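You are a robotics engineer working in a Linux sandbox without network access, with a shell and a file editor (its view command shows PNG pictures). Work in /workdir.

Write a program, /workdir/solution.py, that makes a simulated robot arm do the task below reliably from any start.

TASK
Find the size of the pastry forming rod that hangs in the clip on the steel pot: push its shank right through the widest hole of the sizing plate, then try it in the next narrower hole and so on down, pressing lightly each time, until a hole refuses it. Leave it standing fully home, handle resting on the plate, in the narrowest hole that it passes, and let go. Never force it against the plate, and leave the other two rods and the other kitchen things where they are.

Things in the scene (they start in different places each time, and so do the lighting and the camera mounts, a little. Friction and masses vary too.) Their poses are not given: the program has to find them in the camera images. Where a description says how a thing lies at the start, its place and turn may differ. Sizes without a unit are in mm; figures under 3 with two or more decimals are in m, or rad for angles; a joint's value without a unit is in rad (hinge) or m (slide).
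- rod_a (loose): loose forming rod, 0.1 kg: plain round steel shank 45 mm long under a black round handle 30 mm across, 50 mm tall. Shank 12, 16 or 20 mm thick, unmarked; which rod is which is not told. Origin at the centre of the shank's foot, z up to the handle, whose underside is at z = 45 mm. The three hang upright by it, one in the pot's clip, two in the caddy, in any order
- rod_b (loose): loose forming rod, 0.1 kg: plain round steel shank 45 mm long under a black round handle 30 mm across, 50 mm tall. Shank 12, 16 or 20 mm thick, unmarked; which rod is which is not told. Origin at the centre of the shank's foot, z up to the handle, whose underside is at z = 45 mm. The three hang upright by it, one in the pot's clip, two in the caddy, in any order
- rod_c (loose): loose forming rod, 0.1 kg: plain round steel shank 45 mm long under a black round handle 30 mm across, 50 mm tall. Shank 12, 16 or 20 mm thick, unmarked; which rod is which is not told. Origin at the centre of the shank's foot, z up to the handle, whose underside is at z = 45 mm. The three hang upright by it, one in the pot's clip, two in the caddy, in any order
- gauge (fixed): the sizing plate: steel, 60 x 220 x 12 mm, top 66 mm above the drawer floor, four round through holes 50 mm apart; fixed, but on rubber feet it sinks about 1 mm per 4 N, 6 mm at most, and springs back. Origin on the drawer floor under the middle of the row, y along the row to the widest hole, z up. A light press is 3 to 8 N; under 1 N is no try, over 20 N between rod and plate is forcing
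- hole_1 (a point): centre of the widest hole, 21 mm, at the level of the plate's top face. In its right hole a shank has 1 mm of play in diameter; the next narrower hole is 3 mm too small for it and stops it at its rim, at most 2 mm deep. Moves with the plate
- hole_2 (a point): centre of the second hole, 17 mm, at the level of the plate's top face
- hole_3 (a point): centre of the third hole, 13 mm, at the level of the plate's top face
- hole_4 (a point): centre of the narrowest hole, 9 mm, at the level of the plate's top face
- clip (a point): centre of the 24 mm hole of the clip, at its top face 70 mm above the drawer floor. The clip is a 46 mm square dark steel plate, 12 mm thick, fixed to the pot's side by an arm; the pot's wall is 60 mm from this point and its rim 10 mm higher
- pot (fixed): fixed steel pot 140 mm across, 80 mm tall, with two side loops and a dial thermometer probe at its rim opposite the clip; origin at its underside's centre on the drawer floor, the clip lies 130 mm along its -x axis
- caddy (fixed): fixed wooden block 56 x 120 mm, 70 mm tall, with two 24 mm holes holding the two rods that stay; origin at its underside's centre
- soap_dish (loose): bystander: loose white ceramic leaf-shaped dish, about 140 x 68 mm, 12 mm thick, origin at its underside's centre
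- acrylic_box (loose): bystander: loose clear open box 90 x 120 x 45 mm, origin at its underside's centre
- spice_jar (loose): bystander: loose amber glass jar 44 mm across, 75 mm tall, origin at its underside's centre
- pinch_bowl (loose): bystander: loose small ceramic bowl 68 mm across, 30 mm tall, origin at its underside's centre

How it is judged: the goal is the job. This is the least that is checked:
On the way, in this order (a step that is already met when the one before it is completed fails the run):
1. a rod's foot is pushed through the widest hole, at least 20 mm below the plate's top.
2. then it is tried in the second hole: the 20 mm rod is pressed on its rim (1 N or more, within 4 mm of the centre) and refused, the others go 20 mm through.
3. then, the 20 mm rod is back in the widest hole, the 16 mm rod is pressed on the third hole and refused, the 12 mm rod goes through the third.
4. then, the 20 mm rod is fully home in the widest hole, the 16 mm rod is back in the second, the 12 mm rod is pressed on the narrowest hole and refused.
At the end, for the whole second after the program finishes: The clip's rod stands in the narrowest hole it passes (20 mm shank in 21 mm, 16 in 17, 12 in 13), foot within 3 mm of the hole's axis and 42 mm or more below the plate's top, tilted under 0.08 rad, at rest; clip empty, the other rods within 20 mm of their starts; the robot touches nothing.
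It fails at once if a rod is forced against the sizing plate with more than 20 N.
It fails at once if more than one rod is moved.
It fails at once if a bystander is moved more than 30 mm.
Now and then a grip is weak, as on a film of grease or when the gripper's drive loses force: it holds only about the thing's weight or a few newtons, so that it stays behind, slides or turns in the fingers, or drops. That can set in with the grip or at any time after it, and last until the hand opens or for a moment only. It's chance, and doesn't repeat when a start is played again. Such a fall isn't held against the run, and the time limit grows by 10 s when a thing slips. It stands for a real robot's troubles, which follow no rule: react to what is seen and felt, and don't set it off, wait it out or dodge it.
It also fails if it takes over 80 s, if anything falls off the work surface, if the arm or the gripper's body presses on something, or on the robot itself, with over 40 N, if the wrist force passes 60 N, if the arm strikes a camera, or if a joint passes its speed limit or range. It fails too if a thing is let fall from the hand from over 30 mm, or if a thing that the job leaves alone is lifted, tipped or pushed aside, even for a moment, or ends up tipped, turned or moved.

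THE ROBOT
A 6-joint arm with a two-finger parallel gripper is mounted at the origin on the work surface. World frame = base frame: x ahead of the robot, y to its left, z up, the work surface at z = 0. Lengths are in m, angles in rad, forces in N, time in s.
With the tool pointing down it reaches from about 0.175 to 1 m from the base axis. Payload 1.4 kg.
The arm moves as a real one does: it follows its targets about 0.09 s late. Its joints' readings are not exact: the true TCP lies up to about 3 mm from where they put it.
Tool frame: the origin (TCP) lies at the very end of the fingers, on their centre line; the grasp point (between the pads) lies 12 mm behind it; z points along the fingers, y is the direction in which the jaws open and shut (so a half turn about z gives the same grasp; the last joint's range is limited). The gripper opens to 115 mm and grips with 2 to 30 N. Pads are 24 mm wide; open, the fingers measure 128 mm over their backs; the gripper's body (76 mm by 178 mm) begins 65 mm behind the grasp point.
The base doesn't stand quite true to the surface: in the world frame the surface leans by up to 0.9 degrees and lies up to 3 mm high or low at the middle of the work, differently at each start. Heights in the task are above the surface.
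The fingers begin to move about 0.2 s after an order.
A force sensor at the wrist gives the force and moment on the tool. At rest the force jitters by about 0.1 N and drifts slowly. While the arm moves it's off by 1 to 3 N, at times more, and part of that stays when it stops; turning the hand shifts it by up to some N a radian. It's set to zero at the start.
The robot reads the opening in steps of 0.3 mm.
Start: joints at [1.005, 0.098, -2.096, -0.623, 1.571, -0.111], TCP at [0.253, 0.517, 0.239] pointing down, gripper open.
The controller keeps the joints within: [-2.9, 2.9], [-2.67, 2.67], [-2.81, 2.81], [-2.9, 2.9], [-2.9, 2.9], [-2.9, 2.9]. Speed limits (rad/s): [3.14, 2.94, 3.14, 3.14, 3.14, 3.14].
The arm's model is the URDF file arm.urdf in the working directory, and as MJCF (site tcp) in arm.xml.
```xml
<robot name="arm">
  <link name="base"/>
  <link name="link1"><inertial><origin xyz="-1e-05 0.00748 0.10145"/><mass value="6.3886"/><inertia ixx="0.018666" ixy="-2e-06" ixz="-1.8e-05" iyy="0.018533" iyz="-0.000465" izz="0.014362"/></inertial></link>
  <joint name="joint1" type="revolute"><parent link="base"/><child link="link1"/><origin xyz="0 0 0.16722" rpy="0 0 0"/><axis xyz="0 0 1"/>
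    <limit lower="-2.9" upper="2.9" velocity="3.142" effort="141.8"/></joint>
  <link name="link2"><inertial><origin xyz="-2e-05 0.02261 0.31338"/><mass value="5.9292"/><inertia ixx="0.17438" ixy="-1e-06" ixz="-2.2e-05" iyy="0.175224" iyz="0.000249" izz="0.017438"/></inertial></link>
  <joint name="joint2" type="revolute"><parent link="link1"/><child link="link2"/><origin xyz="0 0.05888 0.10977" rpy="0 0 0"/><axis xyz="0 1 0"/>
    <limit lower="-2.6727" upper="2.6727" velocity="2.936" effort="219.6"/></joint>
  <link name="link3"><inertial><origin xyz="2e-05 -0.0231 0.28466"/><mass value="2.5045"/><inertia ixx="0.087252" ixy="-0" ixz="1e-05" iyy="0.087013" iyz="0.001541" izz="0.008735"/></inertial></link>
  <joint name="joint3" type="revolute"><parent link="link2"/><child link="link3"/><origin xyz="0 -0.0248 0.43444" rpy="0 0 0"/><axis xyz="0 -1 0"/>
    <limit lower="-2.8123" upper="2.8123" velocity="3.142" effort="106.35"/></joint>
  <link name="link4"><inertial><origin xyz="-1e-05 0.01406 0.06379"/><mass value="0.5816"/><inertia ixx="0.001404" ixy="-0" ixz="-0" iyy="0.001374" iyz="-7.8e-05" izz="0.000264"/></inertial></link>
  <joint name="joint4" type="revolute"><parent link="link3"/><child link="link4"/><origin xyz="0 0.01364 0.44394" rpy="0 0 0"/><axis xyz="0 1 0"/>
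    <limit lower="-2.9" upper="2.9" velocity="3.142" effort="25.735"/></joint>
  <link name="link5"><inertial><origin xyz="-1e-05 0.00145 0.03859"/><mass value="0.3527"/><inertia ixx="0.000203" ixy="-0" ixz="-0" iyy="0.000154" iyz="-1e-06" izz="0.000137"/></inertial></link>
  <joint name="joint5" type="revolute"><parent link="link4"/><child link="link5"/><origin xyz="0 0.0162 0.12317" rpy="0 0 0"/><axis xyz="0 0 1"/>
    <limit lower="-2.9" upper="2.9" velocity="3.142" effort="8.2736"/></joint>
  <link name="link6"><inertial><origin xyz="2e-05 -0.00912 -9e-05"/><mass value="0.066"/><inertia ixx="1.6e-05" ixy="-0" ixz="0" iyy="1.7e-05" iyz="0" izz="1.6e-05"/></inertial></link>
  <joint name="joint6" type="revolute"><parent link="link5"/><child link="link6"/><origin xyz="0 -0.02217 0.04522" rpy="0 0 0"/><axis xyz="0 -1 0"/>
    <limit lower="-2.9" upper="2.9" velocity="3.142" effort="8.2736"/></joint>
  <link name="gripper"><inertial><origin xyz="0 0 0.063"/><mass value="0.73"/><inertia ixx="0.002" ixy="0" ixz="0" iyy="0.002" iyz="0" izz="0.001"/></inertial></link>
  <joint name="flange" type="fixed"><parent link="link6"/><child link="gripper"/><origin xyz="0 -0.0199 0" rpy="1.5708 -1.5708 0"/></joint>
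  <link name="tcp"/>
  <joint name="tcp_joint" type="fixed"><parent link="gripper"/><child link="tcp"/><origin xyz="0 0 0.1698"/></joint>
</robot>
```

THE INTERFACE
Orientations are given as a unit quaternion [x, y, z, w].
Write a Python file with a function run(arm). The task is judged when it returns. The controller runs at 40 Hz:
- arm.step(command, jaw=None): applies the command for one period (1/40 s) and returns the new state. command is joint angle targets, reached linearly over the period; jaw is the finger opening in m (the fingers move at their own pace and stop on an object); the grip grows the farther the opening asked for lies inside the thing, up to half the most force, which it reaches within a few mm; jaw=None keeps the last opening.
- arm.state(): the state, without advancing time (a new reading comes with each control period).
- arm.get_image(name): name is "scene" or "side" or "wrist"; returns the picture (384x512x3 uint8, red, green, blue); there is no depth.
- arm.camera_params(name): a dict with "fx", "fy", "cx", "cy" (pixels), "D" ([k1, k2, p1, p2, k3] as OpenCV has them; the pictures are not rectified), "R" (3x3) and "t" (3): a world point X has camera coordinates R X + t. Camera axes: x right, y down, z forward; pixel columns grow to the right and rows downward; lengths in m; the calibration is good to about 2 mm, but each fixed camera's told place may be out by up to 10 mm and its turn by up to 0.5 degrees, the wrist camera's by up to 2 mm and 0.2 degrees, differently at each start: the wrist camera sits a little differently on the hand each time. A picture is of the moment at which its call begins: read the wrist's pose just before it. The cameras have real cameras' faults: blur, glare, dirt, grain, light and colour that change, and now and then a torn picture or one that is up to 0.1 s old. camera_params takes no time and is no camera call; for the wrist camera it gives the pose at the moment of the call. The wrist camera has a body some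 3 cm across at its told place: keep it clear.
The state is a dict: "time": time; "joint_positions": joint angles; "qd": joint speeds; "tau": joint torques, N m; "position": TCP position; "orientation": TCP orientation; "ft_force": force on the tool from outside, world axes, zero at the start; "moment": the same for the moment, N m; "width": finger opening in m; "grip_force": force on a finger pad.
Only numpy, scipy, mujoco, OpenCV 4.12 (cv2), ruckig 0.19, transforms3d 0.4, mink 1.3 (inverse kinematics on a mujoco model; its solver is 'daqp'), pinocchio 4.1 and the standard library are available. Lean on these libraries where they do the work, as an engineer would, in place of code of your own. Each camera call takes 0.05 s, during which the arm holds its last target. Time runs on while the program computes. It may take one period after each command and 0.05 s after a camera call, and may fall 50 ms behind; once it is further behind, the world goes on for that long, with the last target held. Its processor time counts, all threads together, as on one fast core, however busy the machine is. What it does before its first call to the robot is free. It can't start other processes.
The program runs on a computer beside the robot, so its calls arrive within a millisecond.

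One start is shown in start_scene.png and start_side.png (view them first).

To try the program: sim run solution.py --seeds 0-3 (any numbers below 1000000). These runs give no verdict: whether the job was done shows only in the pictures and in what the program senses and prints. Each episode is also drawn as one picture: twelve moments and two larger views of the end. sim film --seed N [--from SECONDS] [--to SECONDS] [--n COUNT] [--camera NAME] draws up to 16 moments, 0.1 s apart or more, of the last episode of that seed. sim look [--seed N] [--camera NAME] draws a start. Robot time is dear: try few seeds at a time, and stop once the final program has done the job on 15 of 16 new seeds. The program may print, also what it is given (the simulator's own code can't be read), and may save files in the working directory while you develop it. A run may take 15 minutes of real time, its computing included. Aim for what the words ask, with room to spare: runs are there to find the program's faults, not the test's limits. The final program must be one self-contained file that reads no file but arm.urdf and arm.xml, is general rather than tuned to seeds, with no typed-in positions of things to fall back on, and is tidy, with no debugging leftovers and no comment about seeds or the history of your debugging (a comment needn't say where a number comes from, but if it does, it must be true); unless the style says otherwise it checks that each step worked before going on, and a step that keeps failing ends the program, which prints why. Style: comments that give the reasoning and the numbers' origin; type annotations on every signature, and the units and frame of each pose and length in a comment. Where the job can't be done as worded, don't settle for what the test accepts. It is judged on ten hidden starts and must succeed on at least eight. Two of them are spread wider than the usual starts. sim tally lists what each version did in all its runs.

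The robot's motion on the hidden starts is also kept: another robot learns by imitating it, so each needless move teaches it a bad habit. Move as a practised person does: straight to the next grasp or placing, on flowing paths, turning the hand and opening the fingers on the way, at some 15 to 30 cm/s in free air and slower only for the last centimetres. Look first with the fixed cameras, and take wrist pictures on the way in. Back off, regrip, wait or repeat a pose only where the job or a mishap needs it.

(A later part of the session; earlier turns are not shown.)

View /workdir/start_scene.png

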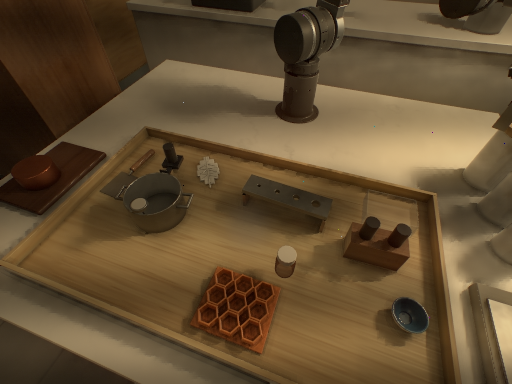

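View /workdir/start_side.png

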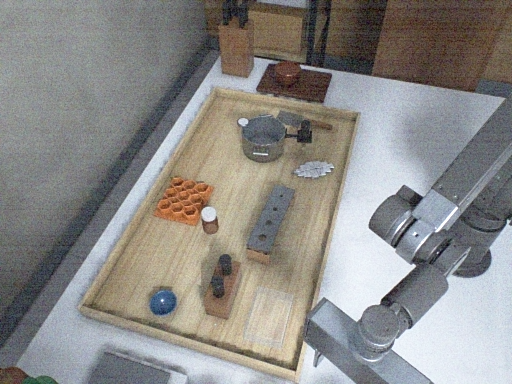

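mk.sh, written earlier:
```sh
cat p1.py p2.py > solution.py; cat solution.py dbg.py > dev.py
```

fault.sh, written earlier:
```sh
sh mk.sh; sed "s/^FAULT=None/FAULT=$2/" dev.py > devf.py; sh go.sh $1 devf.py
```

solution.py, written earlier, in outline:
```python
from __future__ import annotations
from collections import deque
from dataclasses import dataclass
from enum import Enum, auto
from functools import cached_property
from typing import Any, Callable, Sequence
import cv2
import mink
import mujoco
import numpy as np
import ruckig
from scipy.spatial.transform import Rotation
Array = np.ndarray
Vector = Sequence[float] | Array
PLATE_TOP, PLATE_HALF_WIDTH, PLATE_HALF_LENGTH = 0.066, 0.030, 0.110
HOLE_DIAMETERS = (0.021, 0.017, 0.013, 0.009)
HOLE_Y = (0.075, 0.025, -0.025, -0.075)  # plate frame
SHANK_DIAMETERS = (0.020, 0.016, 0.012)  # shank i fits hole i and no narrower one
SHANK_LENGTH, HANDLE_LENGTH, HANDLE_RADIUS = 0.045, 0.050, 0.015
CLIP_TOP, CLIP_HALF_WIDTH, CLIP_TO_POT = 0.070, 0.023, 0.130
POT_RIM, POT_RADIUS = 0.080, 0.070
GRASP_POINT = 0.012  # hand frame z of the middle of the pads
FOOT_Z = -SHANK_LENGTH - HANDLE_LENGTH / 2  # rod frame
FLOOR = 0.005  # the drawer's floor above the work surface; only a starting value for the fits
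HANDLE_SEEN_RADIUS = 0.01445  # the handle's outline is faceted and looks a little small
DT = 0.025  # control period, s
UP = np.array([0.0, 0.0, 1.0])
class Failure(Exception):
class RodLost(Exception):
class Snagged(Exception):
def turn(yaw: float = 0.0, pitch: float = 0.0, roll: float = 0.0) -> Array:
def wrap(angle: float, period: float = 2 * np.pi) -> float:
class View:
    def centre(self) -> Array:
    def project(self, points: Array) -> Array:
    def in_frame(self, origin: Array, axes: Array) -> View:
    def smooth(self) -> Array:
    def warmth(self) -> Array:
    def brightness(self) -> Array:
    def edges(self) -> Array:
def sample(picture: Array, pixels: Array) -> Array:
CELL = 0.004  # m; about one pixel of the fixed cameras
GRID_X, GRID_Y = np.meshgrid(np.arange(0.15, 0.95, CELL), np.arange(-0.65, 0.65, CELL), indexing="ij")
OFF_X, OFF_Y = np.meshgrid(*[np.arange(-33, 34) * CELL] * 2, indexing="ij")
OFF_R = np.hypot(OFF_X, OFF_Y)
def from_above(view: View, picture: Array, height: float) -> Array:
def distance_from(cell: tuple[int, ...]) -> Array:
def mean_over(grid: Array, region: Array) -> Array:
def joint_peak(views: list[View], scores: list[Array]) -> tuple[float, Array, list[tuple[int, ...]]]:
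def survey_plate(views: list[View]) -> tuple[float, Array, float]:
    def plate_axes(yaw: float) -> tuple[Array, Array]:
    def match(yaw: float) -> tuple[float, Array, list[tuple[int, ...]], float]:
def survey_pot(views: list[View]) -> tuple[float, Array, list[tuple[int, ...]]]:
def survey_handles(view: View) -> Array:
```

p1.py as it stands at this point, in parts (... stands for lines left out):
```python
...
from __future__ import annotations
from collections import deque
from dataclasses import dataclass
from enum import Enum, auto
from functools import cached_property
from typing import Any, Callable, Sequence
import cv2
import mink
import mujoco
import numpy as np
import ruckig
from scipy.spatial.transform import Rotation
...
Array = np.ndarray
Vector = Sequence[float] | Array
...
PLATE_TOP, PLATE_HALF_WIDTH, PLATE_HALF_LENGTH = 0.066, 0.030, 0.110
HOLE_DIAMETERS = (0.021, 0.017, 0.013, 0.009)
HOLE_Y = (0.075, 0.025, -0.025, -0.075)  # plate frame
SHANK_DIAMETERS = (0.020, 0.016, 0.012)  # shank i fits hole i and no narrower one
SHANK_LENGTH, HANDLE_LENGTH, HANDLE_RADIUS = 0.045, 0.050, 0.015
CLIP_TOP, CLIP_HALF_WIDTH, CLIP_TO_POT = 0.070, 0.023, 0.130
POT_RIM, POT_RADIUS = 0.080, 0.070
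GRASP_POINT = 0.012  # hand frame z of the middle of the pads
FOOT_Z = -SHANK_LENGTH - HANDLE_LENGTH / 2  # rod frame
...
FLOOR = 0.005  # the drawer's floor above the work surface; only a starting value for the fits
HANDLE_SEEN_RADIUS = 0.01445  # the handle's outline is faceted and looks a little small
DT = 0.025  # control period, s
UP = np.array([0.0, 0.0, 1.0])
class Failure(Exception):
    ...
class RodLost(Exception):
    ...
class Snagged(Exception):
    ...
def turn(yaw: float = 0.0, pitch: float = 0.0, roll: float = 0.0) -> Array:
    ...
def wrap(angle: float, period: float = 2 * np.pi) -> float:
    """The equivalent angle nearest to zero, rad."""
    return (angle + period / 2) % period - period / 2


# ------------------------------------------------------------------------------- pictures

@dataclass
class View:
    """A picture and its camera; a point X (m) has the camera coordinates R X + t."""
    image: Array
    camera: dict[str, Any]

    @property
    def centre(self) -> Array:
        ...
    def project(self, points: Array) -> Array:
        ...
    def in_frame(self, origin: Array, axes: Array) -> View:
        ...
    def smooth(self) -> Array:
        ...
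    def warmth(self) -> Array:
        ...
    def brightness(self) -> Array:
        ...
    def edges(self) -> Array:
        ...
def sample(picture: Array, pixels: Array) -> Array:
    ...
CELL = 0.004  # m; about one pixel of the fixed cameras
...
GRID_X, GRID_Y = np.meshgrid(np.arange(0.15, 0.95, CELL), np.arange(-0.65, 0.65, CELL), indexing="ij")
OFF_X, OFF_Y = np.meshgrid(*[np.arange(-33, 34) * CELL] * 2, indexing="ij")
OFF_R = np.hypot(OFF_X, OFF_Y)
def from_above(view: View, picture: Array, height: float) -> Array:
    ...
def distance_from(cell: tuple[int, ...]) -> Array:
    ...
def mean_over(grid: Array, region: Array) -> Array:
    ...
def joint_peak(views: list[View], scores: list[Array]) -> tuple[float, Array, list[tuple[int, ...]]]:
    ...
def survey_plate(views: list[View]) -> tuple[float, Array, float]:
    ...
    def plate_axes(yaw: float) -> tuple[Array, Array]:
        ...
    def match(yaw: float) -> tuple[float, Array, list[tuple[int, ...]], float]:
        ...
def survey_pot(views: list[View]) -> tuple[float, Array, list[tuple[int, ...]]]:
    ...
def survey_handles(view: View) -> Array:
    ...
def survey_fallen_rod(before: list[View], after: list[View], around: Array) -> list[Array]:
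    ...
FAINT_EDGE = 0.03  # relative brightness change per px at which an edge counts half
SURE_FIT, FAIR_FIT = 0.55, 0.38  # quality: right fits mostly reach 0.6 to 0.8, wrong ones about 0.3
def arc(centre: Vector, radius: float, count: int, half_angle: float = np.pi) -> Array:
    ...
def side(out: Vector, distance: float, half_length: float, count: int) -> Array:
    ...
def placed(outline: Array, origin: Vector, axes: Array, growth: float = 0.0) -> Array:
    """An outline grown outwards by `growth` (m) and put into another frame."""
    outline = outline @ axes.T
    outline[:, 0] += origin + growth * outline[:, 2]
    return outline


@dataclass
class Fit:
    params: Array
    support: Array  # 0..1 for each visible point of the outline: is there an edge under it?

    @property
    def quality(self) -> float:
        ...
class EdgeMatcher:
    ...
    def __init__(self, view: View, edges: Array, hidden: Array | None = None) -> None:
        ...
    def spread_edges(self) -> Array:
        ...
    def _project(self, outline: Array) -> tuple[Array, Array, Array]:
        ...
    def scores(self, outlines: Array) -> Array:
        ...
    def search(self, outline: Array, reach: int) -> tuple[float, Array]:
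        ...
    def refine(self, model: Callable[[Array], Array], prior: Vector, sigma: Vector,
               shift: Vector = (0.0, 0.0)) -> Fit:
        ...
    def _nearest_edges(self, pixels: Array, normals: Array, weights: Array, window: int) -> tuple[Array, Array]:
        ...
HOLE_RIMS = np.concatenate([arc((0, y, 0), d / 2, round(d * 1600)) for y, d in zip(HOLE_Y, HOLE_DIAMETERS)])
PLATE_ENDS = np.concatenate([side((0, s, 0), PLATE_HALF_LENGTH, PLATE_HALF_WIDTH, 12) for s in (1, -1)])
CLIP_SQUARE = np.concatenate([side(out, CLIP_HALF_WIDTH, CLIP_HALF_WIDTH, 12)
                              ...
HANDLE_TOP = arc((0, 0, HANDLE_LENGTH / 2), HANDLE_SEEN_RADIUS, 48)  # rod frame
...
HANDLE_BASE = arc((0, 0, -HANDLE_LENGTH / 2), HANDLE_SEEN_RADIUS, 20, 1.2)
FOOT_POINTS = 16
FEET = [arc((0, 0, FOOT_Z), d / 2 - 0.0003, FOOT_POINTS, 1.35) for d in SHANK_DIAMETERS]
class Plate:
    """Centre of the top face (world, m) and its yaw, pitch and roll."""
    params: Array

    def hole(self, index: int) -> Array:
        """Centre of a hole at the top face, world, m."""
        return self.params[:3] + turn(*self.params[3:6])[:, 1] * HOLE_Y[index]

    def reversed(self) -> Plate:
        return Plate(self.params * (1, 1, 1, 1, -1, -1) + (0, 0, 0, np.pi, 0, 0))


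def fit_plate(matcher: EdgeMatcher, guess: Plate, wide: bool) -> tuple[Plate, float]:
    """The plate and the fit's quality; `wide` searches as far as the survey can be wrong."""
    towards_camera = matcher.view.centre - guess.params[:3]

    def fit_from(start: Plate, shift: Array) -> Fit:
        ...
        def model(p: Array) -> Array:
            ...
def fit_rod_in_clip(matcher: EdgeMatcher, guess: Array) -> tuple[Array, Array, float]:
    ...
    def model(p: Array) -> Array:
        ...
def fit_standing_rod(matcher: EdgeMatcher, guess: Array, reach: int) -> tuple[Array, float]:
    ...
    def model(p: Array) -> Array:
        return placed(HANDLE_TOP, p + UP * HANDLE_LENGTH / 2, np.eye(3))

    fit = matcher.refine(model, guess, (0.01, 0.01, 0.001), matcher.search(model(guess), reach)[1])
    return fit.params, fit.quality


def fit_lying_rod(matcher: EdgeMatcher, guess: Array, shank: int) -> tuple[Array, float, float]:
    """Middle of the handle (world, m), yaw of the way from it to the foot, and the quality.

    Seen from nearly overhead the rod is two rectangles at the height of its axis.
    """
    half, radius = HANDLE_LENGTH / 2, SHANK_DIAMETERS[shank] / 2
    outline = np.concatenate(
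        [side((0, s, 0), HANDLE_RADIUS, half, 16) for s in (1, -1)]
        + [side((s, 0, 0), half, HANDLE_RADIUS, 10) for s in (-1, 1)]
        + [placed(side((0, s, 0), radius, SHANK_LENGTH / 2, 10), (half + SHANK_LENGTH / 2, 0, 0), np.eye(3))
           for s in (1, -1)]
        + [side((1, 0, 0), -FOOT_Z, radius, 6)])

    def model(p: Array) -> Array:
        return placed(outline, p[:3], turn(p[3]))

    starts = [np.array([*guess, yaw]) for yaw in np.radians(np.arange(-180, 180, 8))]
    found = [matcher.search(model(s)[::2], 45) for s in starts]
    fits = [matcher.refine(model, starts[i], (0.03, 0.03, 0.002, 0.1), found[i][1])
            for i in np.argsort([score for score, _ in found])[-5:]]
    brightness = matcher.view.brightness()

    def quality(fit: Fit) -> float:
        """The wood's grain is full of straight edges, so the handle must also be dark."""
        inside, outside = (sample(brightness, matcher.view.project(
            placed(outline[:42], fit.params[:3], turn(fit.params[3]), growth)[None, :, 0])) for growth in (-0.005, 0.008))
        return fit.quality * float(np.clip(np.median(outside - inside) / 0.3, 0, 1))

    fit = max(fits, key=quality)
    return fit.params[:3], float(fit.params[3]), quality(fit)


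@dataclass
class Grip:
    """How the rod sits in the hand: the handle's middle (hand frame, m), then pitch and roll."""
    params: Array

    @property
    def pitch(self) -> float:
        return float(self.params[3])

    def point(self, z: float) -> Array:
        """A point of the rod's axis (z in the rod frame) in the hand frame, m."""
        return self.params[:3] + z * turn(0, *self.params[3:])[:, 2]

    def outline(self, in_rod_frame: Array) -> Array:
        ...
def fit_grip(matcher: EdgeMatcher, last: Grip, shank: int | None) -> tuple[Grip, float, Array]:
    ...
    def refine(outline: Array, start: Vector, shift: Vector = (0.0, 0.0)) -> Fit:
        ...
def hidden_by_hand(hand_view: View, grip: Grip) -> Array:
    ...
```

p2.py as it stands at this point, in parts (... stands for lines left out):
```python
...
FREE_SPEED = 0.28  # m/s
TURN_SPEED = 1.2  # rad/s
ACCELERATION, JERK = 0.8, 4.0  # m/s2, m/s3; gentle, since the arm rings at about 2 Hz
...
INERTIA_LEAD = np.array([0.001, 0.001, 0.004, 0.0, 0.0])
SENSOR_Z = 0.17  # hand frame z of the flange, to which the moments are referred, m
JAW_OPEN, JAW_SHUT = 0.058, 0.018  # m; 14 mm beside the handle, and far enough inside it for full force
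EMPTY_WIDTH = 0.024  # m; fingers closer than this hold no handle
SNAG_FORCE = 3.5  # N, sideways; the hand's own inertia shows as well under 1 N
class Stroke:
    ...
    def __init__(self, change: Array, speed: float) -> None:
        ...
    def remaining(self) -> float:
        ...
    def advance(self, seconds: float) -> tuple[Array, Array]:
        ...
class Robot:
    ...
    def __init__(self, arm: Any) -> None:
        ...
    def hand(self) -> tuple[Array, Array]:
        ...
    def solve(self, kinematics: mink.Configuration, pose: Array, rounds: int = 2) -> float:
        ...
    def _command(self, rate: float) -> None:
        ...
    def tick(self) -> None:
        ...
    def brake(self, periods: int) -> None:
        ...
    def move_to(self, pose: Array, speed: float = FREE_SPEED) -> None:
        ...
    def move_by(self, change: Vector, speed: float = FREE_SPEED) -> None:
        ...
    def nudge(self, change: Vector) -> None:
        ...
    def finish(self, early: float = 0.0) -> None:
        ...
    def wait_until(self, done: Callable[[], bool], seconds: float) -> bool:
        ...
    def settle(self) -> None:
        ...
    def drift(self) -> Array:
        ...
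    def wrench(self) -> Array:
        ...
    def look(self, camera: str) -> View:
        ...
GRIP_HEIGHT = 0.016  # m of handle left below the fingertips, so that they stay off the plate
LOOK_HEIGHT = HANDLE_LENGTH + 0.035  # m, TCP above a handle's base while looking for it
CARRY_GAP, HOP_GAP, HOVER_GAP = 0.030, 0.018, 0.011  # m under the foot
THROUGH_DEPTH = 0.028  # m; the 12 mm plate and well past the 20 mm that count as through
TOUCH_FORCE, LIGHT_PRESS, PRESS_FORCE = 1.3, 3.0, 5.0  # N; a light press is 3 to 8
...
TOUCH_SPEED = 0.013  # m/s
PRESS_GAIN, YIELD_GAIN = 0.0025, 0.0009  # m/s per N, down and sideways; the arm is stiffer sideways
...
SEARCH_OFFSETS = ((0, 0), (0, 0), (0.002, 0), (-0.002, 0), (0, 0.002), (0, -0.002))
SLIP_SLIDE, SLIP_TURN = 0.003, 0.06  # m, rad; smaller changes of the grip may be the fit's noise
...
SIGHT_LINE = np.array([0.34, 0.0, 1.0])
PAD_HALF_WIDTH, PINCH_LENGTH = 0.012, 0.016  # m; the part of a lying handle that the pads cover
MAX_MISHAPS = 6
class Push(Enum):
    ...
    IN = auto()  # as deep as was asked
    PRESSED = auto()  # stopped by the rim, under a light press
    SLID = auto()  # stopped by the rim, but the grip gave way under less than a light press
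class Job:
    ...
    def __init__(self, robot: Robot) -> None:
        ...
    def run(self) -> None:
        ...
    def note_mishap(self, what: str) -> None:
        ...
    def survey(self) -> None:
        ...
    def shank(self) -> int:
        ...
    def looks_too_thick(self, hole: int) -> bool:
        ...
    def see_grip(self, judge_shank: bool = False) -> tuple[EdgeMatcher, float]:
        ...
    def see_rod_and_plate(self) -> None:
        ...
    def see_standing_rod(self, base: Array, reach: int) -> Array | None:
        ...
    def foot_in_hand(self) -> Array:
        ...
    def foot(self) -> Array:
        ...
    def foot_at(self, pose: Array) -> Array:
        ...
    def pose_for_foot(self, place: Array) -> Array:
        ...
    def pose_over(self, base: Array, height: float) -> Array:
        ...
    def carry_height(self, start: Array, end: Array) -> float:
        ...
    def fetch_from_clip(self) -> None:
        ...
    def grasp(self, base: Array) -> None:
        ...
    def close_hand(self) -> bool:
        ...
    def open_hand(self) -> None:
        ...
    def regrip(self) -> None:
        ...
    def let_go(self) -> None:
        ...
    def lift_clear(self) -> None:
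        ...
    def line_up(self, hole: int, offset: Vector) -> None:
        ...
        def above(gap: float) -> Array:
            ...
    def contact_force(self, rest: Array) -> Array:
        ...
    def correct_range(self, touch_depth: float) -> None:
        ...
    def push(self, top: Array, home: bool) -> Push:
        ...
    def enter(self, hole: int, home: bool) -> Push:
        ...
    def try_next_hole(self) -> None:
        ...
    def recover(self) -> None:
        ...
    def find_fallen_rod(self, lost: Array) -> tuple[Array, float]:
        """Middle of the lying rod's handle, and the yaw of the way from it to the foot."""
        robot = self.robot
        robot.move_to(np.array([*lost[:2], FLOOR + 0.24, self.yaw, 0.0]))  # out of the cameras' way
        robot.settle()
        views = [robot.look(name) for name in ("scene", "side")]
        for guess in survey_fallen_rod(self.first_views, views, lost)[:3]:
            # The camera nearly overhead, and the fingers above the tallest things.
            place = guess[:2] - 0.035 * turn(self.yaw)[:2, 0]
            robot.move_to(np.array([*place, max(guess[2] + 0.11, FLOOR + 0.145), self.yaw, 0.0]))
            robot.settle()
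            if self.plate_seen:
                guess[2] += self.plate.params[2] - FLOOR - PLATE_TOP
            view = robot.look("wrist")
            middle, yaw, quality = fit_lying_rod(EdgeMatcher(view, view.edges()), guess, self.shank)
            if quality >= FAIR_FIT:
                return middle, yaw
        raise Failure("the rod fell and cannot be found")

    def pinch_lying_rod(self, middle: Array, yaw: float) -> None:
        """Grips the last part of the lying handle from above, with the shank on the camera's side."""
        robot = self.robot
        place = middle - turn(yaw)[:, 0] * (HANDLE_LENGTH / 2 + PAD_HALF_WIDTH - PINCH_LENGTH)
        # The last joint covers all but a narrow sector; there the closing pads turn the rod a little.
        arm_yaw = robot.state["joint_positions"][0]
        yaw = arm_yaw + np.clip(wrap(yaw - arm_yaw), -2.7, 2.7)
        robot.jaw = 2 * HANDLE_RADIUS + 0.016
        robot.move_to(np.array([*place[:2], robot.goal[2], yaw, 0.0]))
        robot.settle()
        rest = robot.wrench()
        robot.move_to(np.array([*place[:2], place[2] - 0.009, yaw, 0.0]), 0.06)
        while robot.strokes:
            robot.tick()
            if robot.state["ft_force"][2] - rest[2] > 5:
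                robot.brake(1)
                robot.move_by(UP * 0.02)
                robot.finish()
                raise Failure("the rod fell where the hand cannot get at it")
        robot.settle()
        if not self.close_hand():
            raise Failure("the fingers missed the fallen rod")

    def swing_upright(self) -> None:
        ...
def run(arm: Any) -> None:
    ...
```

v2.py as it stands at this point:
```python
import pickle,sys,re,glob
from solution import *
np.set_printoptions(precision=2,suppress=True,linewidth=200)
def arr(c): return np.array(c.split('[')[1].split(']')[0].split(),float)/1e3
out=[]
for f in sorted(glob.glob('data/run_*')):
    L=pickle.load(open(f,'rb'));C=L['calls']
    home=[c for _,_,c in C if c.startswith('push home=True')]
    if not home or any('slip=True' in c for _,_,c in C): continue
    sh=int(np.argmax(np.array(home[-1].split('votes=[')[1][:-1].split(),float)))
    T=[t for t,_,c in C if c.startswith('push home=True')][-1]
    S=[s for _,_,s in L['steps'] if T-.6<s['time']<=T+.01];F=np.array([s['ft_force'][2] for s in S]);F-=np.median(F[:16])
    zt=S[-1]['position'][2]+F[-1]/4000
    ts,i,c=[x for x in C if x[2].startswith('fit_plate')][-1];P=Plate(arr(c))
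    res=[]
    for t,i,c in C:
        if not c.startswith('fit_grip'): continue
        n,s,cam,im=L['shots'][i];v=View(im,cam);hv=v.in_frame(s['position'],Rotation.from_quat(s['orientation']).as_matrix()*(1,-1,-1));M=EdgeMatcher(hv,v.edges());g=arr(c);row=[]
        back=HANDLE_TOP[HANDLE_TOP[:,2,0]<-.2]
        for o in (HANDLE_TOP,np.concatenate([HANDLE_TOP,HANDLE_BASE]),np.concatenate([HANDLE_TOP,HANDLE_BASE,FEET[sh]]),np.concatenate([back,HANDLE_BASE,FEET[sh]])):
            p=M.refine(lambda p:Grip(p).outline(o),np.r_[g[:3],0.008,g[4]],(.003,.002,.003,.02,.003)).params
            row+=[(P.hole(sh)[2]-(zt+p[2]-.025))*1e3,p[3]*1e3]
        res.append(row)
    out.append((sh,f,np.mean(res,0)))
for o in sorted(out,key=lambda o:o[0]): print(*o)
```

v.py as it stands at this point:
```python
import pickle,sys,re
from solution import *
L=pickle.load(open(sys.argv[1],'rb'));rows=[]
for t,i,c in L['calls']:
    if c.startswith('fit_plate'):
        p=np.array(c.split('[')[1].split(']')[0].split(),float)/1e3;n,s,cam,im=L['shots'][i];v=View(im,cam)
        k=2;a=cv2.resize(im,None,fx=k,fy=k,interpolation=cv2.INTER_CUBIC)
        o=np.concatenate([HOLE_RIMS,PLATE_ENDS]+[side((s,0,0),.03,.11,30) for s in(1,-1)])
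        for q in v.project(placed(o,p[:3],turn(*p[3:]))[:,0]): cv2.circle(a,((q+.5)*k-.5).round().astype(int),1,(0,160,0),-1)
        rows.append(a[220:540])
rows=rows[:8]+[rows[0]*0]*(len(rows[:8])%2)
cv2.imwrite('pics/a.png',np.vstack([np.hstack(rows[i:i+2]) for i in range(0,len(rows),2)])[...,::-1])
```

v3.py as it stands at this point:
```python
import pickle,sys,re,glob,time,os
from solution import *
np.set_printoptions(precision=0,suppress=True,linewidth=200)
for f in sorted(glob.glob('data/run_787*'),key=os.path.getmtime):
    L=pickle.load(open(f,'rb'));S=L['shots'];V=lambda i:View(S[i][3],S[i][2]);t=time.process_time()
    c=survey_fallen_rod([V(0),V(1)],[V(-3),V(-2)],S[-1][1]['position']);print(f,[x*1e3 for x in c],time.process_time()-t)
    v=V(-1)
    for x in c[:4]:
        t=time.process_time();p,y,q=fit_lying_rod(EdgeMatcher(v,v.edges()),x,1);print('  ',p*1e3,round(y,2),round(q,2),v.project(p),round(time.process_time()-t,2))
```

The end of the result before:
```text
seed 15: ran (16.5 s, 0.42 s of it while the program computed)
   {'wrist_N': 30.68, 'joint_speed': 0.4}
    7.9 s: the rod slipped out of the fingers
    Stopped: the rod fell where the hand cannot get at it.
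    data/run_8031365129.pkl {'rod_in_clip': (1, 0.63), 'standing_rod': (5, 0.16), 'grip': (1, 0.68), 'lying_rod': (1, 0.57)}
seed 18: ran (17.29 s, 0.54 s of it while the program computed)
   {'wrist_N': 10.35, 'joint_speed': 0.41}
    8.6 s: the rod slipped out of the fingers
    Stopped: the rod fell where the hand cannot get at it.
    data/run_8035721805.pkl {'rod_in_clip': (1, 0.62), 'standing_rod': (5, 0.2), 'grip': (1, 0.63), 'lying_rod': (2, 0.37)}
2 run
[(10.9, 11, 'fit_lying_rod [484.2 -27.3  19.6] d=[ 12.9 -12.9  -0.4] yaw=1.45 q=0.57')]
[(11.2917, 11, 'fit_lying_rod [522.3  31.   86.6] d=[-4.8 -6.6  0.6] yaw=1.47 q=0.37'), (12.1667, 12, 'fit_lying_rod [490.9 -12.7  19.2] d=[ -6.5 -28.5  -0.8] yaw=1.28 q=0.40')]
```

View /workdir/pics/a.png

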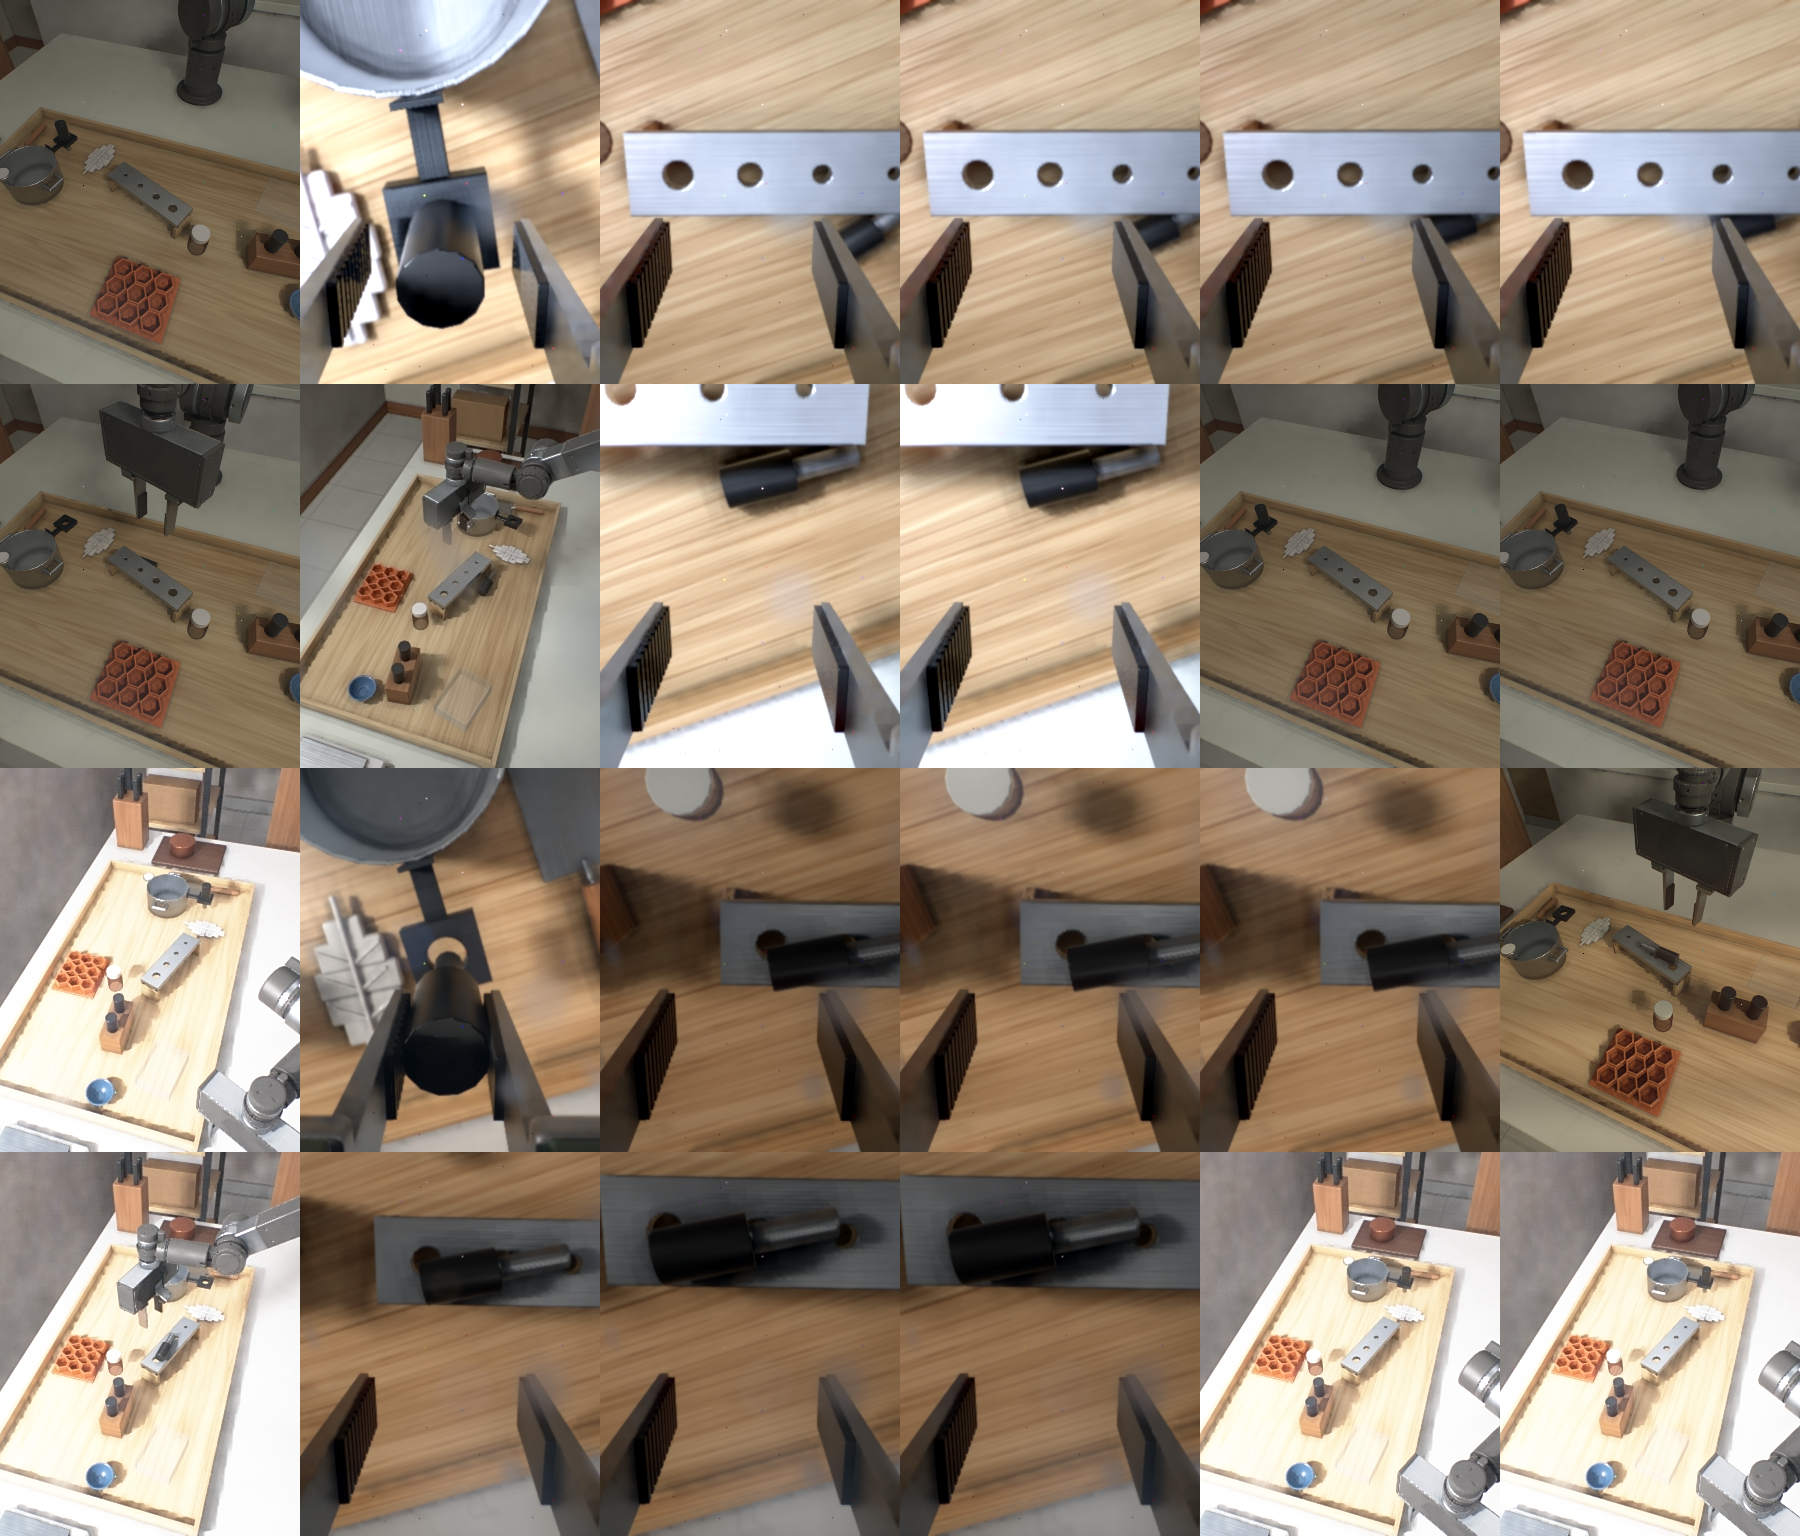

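```bash
cd /workdir; python3 - <<'E'
s=open('p1.py').read()
s=s.replace('''    def reversed(self) -> Plate:
        return Plate(self.params * (1, 1, 1, 1, -1, -1) + (0, 0, 0, np.pi, 0, 0))
''','''    def distance(self, place: Array) -> float:
        """Level distance of a world place outside the plate's border, m; negative over the plate."""
        across, along, _ = abs(turn(self.params[3]).T @ (place - self.params[:3]))
        return float(max(across - PLATE_HALF_WIDTH, along - PLATE_HALF_LENGTH))

    def reversed(self) -> Plate:
        return Plate(self.params * (1, 1, 1, 1, -1, -1) + (0, 0, 0, np.pi, 0, 0))
''')
s=s.replace("/ 0.3, 0, 1))","/ 0.2, 0, 1))")
open('p1.py','w').write(s)
s=open('p2.py').read()
a=s.index("        for guess in survey_fallen_rod(");b=s.index('        raise Failure("the rod fell and cannot')
s=s[:a]+'''        for guess in survey_fallen_rod(self.first_views, views, lost)[:4]:
            on_plate = guess[2] > PLATE_TOP
            if on_plate and self.plate.distance(guess) > 0.010:
                continue
            # The camera nearly overhead, and the fingers above the tallest things.
            place = guess[:2] - 0.020 * turn(self.yaw)[:2, 0]
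            robot.move_to(np.array([*place, FLOOR + 0.145, self.yaw, 0.0]))
            robot.settle()
            view = robot.look("wrist")
            matcher = EdgeMatcher(view, view.edges())
            plate, quality = fit_plate(matcher, self.plate, wide=True)
            if quality >= SURE_FIT:
                self.plate = plate
            guess[2] += self.plate.params[2] - FLOOR - PLATE_TOP
            middle, yaw, quality = fit_lying_rod(matcher, guess, self.shank)
            if quality >= 0.3 and (self.plate.distance(middle) < 0) == on_plate:
                return middle, yaw
'''+s[b:]
s=s.replace('''        robot.jaw = 2 * HANDLE_RADIUS + 0.016
''','''        robot.jaw = 2 * HANDLE_RADIUS + 0.014
        if place[2] < self.plate.params[2]:  # use the slack between the pads to keep a finger off the plate
            axes = turn(yaw)
            backs = [axes @ (x, y, 0) for x in (-PAD_HALF_WIDTH, PAD_HALF_WIDTH) for y in (-0.029, 0.029)]
            place = max((place + axes[:, 1] * shift for shift in (0, 0.003, -0.003, 0.006, -0.006)),
                        key=lambda p: min(0.003, *(self.plate.distance(p + back) for back in backs)))
''')
s=s.replace("place[2] - 0.009, yaw, 0.0]), 0.06)","place[2] - 0.009, yaw, 0.0]), 0.04)")
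s=s.replace('''                robot.brake(1)
                robot.move_by(UP * 0.02)
''','''                robot.brake(1)
                robot.nudge(UP * (robot.state["position"][2] - robot.pose[2]))
                robot.move_by(UP * 0.02)
''')
open('p2.py','w').write(s)
E
sh fault.sh 17,18 "('line_up',1,(0.2,0.5),0.033,0.5)"; cat > v4.py <<'E'
import pickle,cv2,numpy as np,glob,os
rows=[]
for f in sorted(glob.glob('data/run_*'),key=os.path.getmtime)[-2:]:
    L=pickle.load(open(f,'rb'));S=L['shots'];print([c for c in L['calls'] if 'lying' in c[2]])
    ims=[S[i][3][:,100:400] for i in(-25,-24,-12,-9,-8,-7,-6,-5,-4,-3,-2,-1) if -i<=len(S)]
    ims+=[ims[0]]*(12-len(ims));rows+=[np.hstack(ims[:6]),np.hstack(ims[6:])]
cv2.imwrite('pics/a.png',np.vstack(rows)[...,::-1])
E
python3 v4.py
```

View /workdir/pics/a.png

```text
seed 17: ran (16.59 s, 0.24 s of it while the program computed)
   {'wrist_N': 12.34, 'joint_speed': 0.38}
    7.8 s: the rod slipped out of the fingers
    Stopped: the rod fell where the hand cannot get at it.
    data/run_8110566172.pkl {'rod_in_clip': (1, 0.61), 'standing_rod': (5, 0.21), 'grip': (1, 0.67), 'plate': (2, 0.74), 'lying_rod': (1, 0.4)}
seed 18: ran (17.68 s, 0.28 s of it while the program computed)
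   {'wrist_N': 19.17, 'joint_speed': 0.39}
    7.6 s: the rod slipped out of the fingers
    Stopped: the rod fell where the hand cannot get at it.
    data/run_8115999419.pkl {'rod_in_clip': (1, 0.61), 'standing_rod': (5, 0.18), 'grip': (1, 0.68), 'plate': (2, 0.78), 'lying_rod': (1, 0.42)}
2 run
[(10.6167, 11, 'fit_lying_rod [497.7 -65.8  20.1] d=[ 18.6 -30.7  -0.6] yaw=-1.71 q=0.40')]
[(10.7833, 11, 'fit_lying_rod [ 494.7 -250.9   22.3] d=[-9.   3.4 -0.8] yaw=-1.42 q=0.42')]
```

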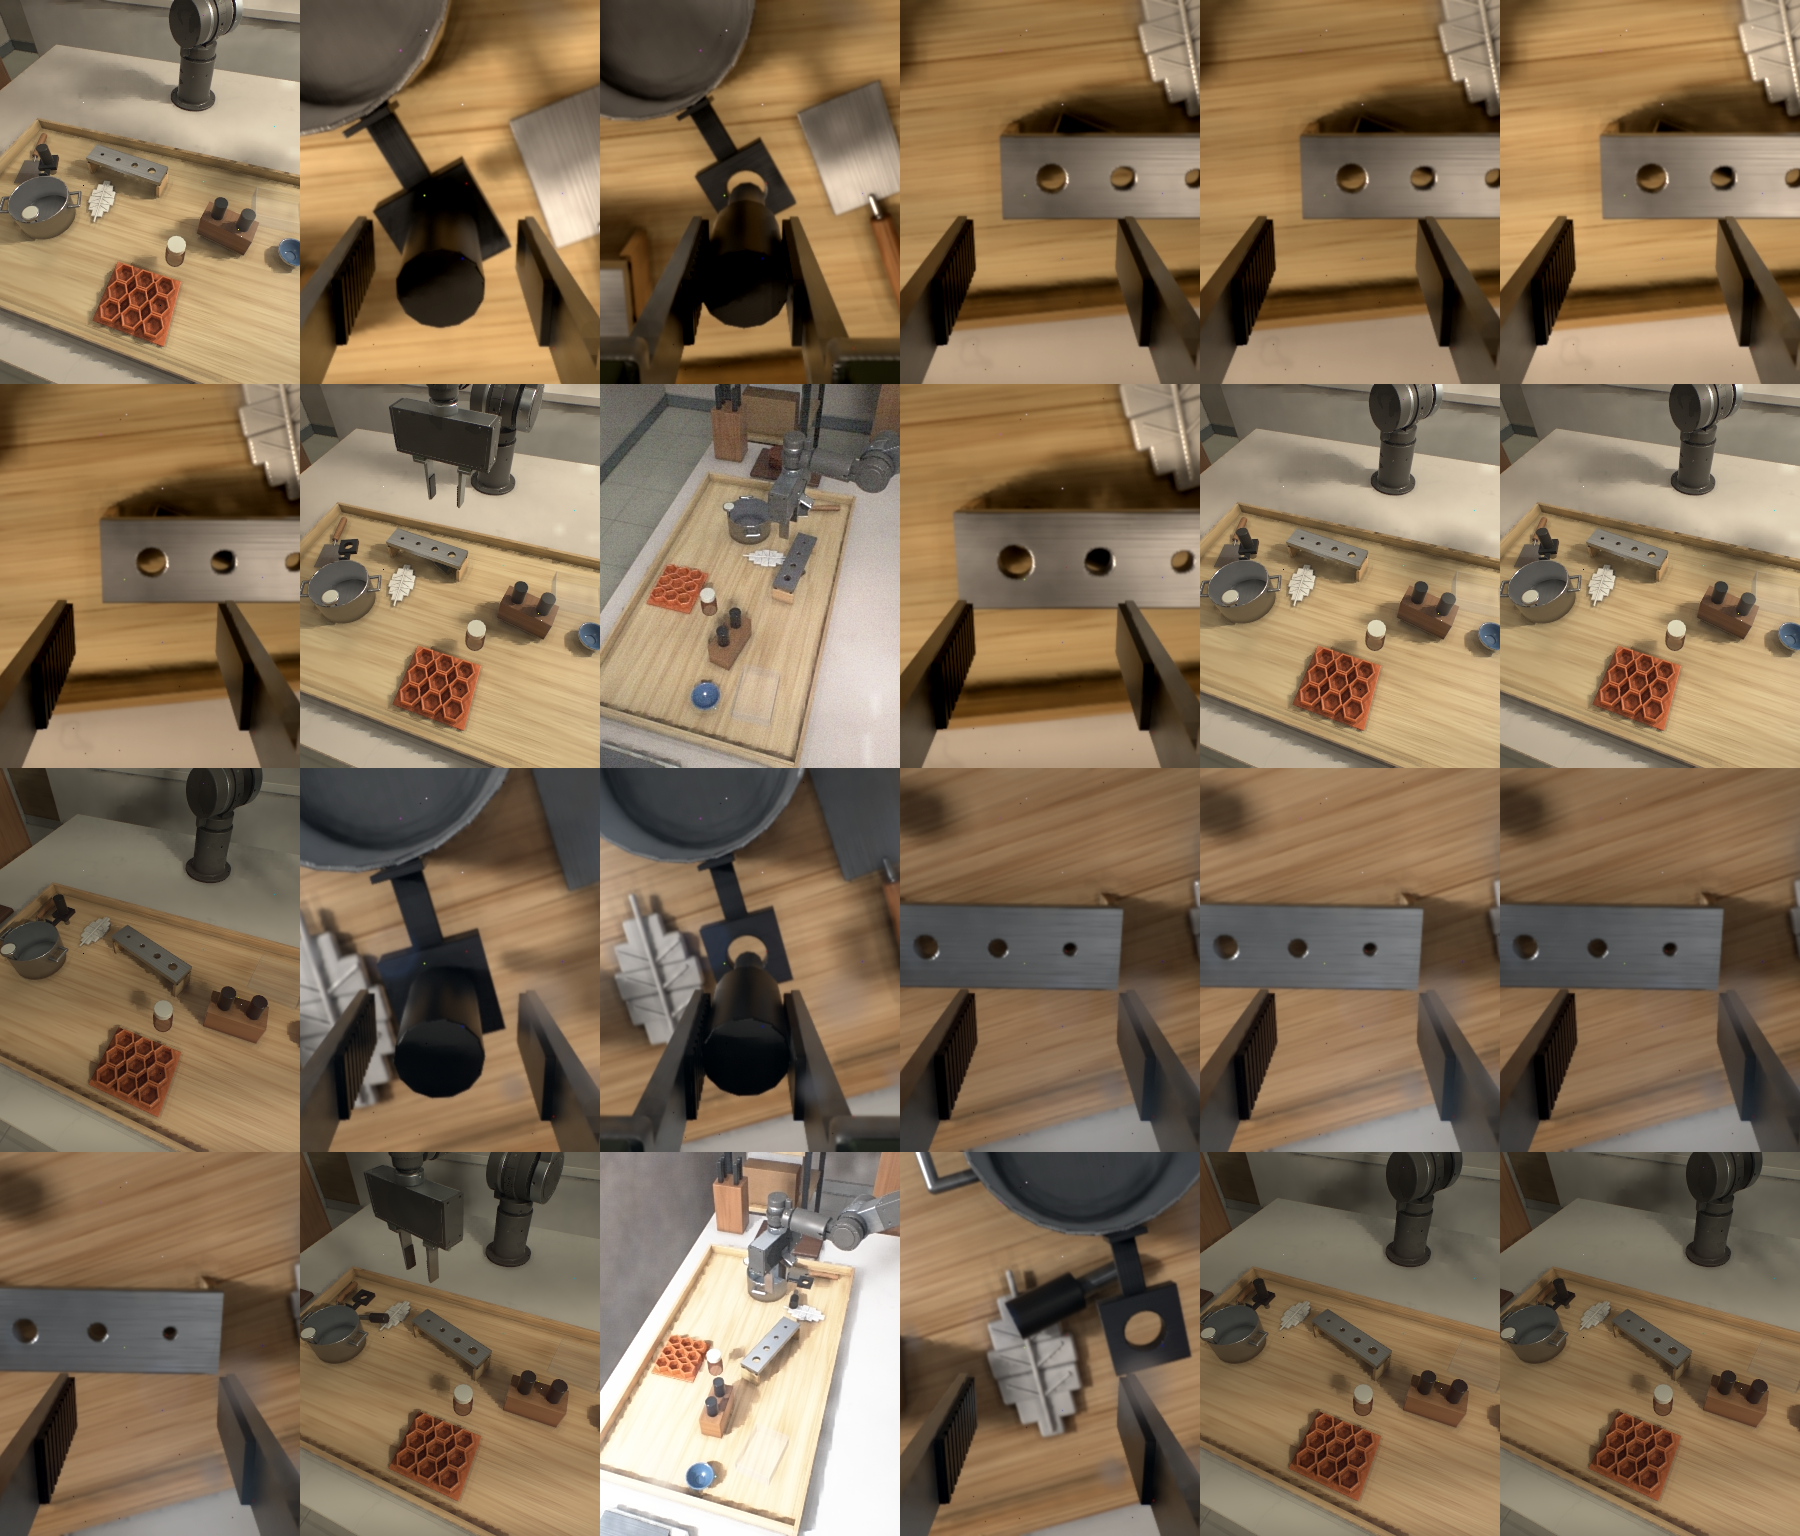

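```bash
cd /workdir; python3 - <<'E'
s=open('p1.py').read()
a=s.index("def fit_lying_rod");b=s.index("@dataclass\nclass Grip")
s=s[:a]+'''def fit_lying_rod(matcher: EdgeMatcher, guess: Array, shank: int) -> tuple[Array, float, float]:
    """Middle of the handle (world, m), yaw of the way from it to the foot, and the quality."""
    half, radius = HANDLE_LENGTH / 2, SHANK_DIAMETERS[shank] / 2
    # In the rod frame with x towards the camera: the flanks, and the near half of each end's rim.
    on_end = turn(pitch=np.pi / 2)
    flanks = [placed(side((0, s, 0), r, length / 2, count), (0, 0, z), on_end) for r, length, z, count in
              ((HANDLE_SEEN_RADIUS, HANDLE_LENGTH, 0, 16), (radius, SHANK_LENGTH, FOOT_Z + SHANK_LENGTH / 2, 10))
              for s in (1, -1)]
    rims = [arc((0, 0, z), r, count, 1.0) for z, r, count in
            ((half, HANDLE_SEEN_RADIUS, 10), (-half, HANDLE_SEEN_RADIUS, 10), (FOOT_Z, radius, 6))]
    outline = np.concatenate(flanks + rims)

    def axes(p: Array) -> Array:
        z = -turn(p[3], p[4])[:, 0]  # p[4]: an end may be propped up
        y = np.cross(z, matcher.view.centre - p[:3])
        y /= np.linalg.norm(y)
        return np.stack([np.cross(y, z), y, z], 1)

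    def model(p: Array) -> Array:
        return placed(outline, p[:3], axes(p))

    brightness = matcher.view.brightness()

    def quality(fit: Fit) -> float:
        """The wood's grain is full of straight edges, so the handle must also be darker than both sides."""
        def beside(flank: Array, growth: float) -> Array:
            points = placed(flank, fit.params[:3], axes(fit.params), growth)[None, :, 0]
            return sample(brightness, matcher.view.project(points))

        contrast = min(np.median(beside(flank, 0.005) - beside(flank, -0.005)) for flank in flanks[:2])
        return fit.quality * float(np.clip(contrast / 0.1, 0, 1))

    starts = [np.array([*guess, yaw, 0.0]) for yaw in np.radians(np.arange(-180, 180, 8))]
    found = [matcher.search(model(s)[::2], 40) for s in starts]
    fit = max((matcher.refine(model, starts[i], (0.03, 0.03, 0.004, 0.1, 0.05), found[i][1])
               for i in np.argsort([score for score, _ in found])[-8:]), key=quality)
    return fit.params[:3], float(fit.params[3]), quality(fit)


'''+s[b:]
open('p1.py','w').write(s)
E
sh mk.sh; cat > v3.py <<'E'
import pickle,sys,re,glob,time,os
from solution import *
np.set_printoptions(precision=0,suppress=True,linewidth=200)
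def arr(c,k=1): return np.array(c.split('[')[k].split(']')[0].split(),float)/1e3
ims=[]
def go(v,g):
    p,y,q=fit_lying_rod(EdgeMatcher(v,v.edges()),g,1);print('  ',p*1e3,round(y,2),round(q,2))
    im=v.image.copy();cv2.polylines(im,[v.project(np.array([p-.025*turn(y)[:,0],p+.07*turn(y)[:,0]])).astype('i4')],False,(0,255,0));cv2.putText(im,f'{q:.2f} z{g[2]*1e3:.0f}',(10,260),0,.7,(255,0,255),2);ims.append(im[:280])
for f in sorted(glob.glob('data/run_787*')):
    L=pickle.load(open(f,'rb'));S=L['shots'];V=lambda i:View(S[i][3],S[i][2])
    c=survey_fallen_rod([V(0),V(1)],[V(-3),V(-2)],S[-1][1]['position'])
    if f!='data/run_7870253501.pkl':
        for x in c[:2]: go(V(-1),x)
for f in sorted(glob.glob('data/run_8*')):
    L=pickle.load(open(f,'rb'));S=L['shots']
    for t,i,c in L['calls']:
        if 'lying' in c: go(View(S[i][3],S[i][2]),arr(c)-arr(c,2))
ims+=[ims[0]*0]*(-len(ims)%4)
cv2.imwrite('pics/a.png',np.vstack([np.hstack(ims[i:i+4]) for i in range(0,len(ims),4)])[...,::-1])
E
python3 v3.py
```

View /workdir/pics/a.png

```text
   [ 605. -228.   21.] -3.08 0.73
   [ 610. -197.   89.] -3.01 0.33
   [423.  90.  18.] 2.18 0.71
   [444.  65.  81.] 2.17 0.41
   [535.  32.  85.] -1.67 0.59
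   [515.  16.  21.] -1.59 0.31
   [484. -27.  18.] -1.7 0.77
   [523.  30.  85.] -1.69 0.66
   [499. -14.  17.] 1.48 0.36
   [500. -36.  20.] -1.52 0.34
   [ 495. -251.   22.] -1.43 0.58
```

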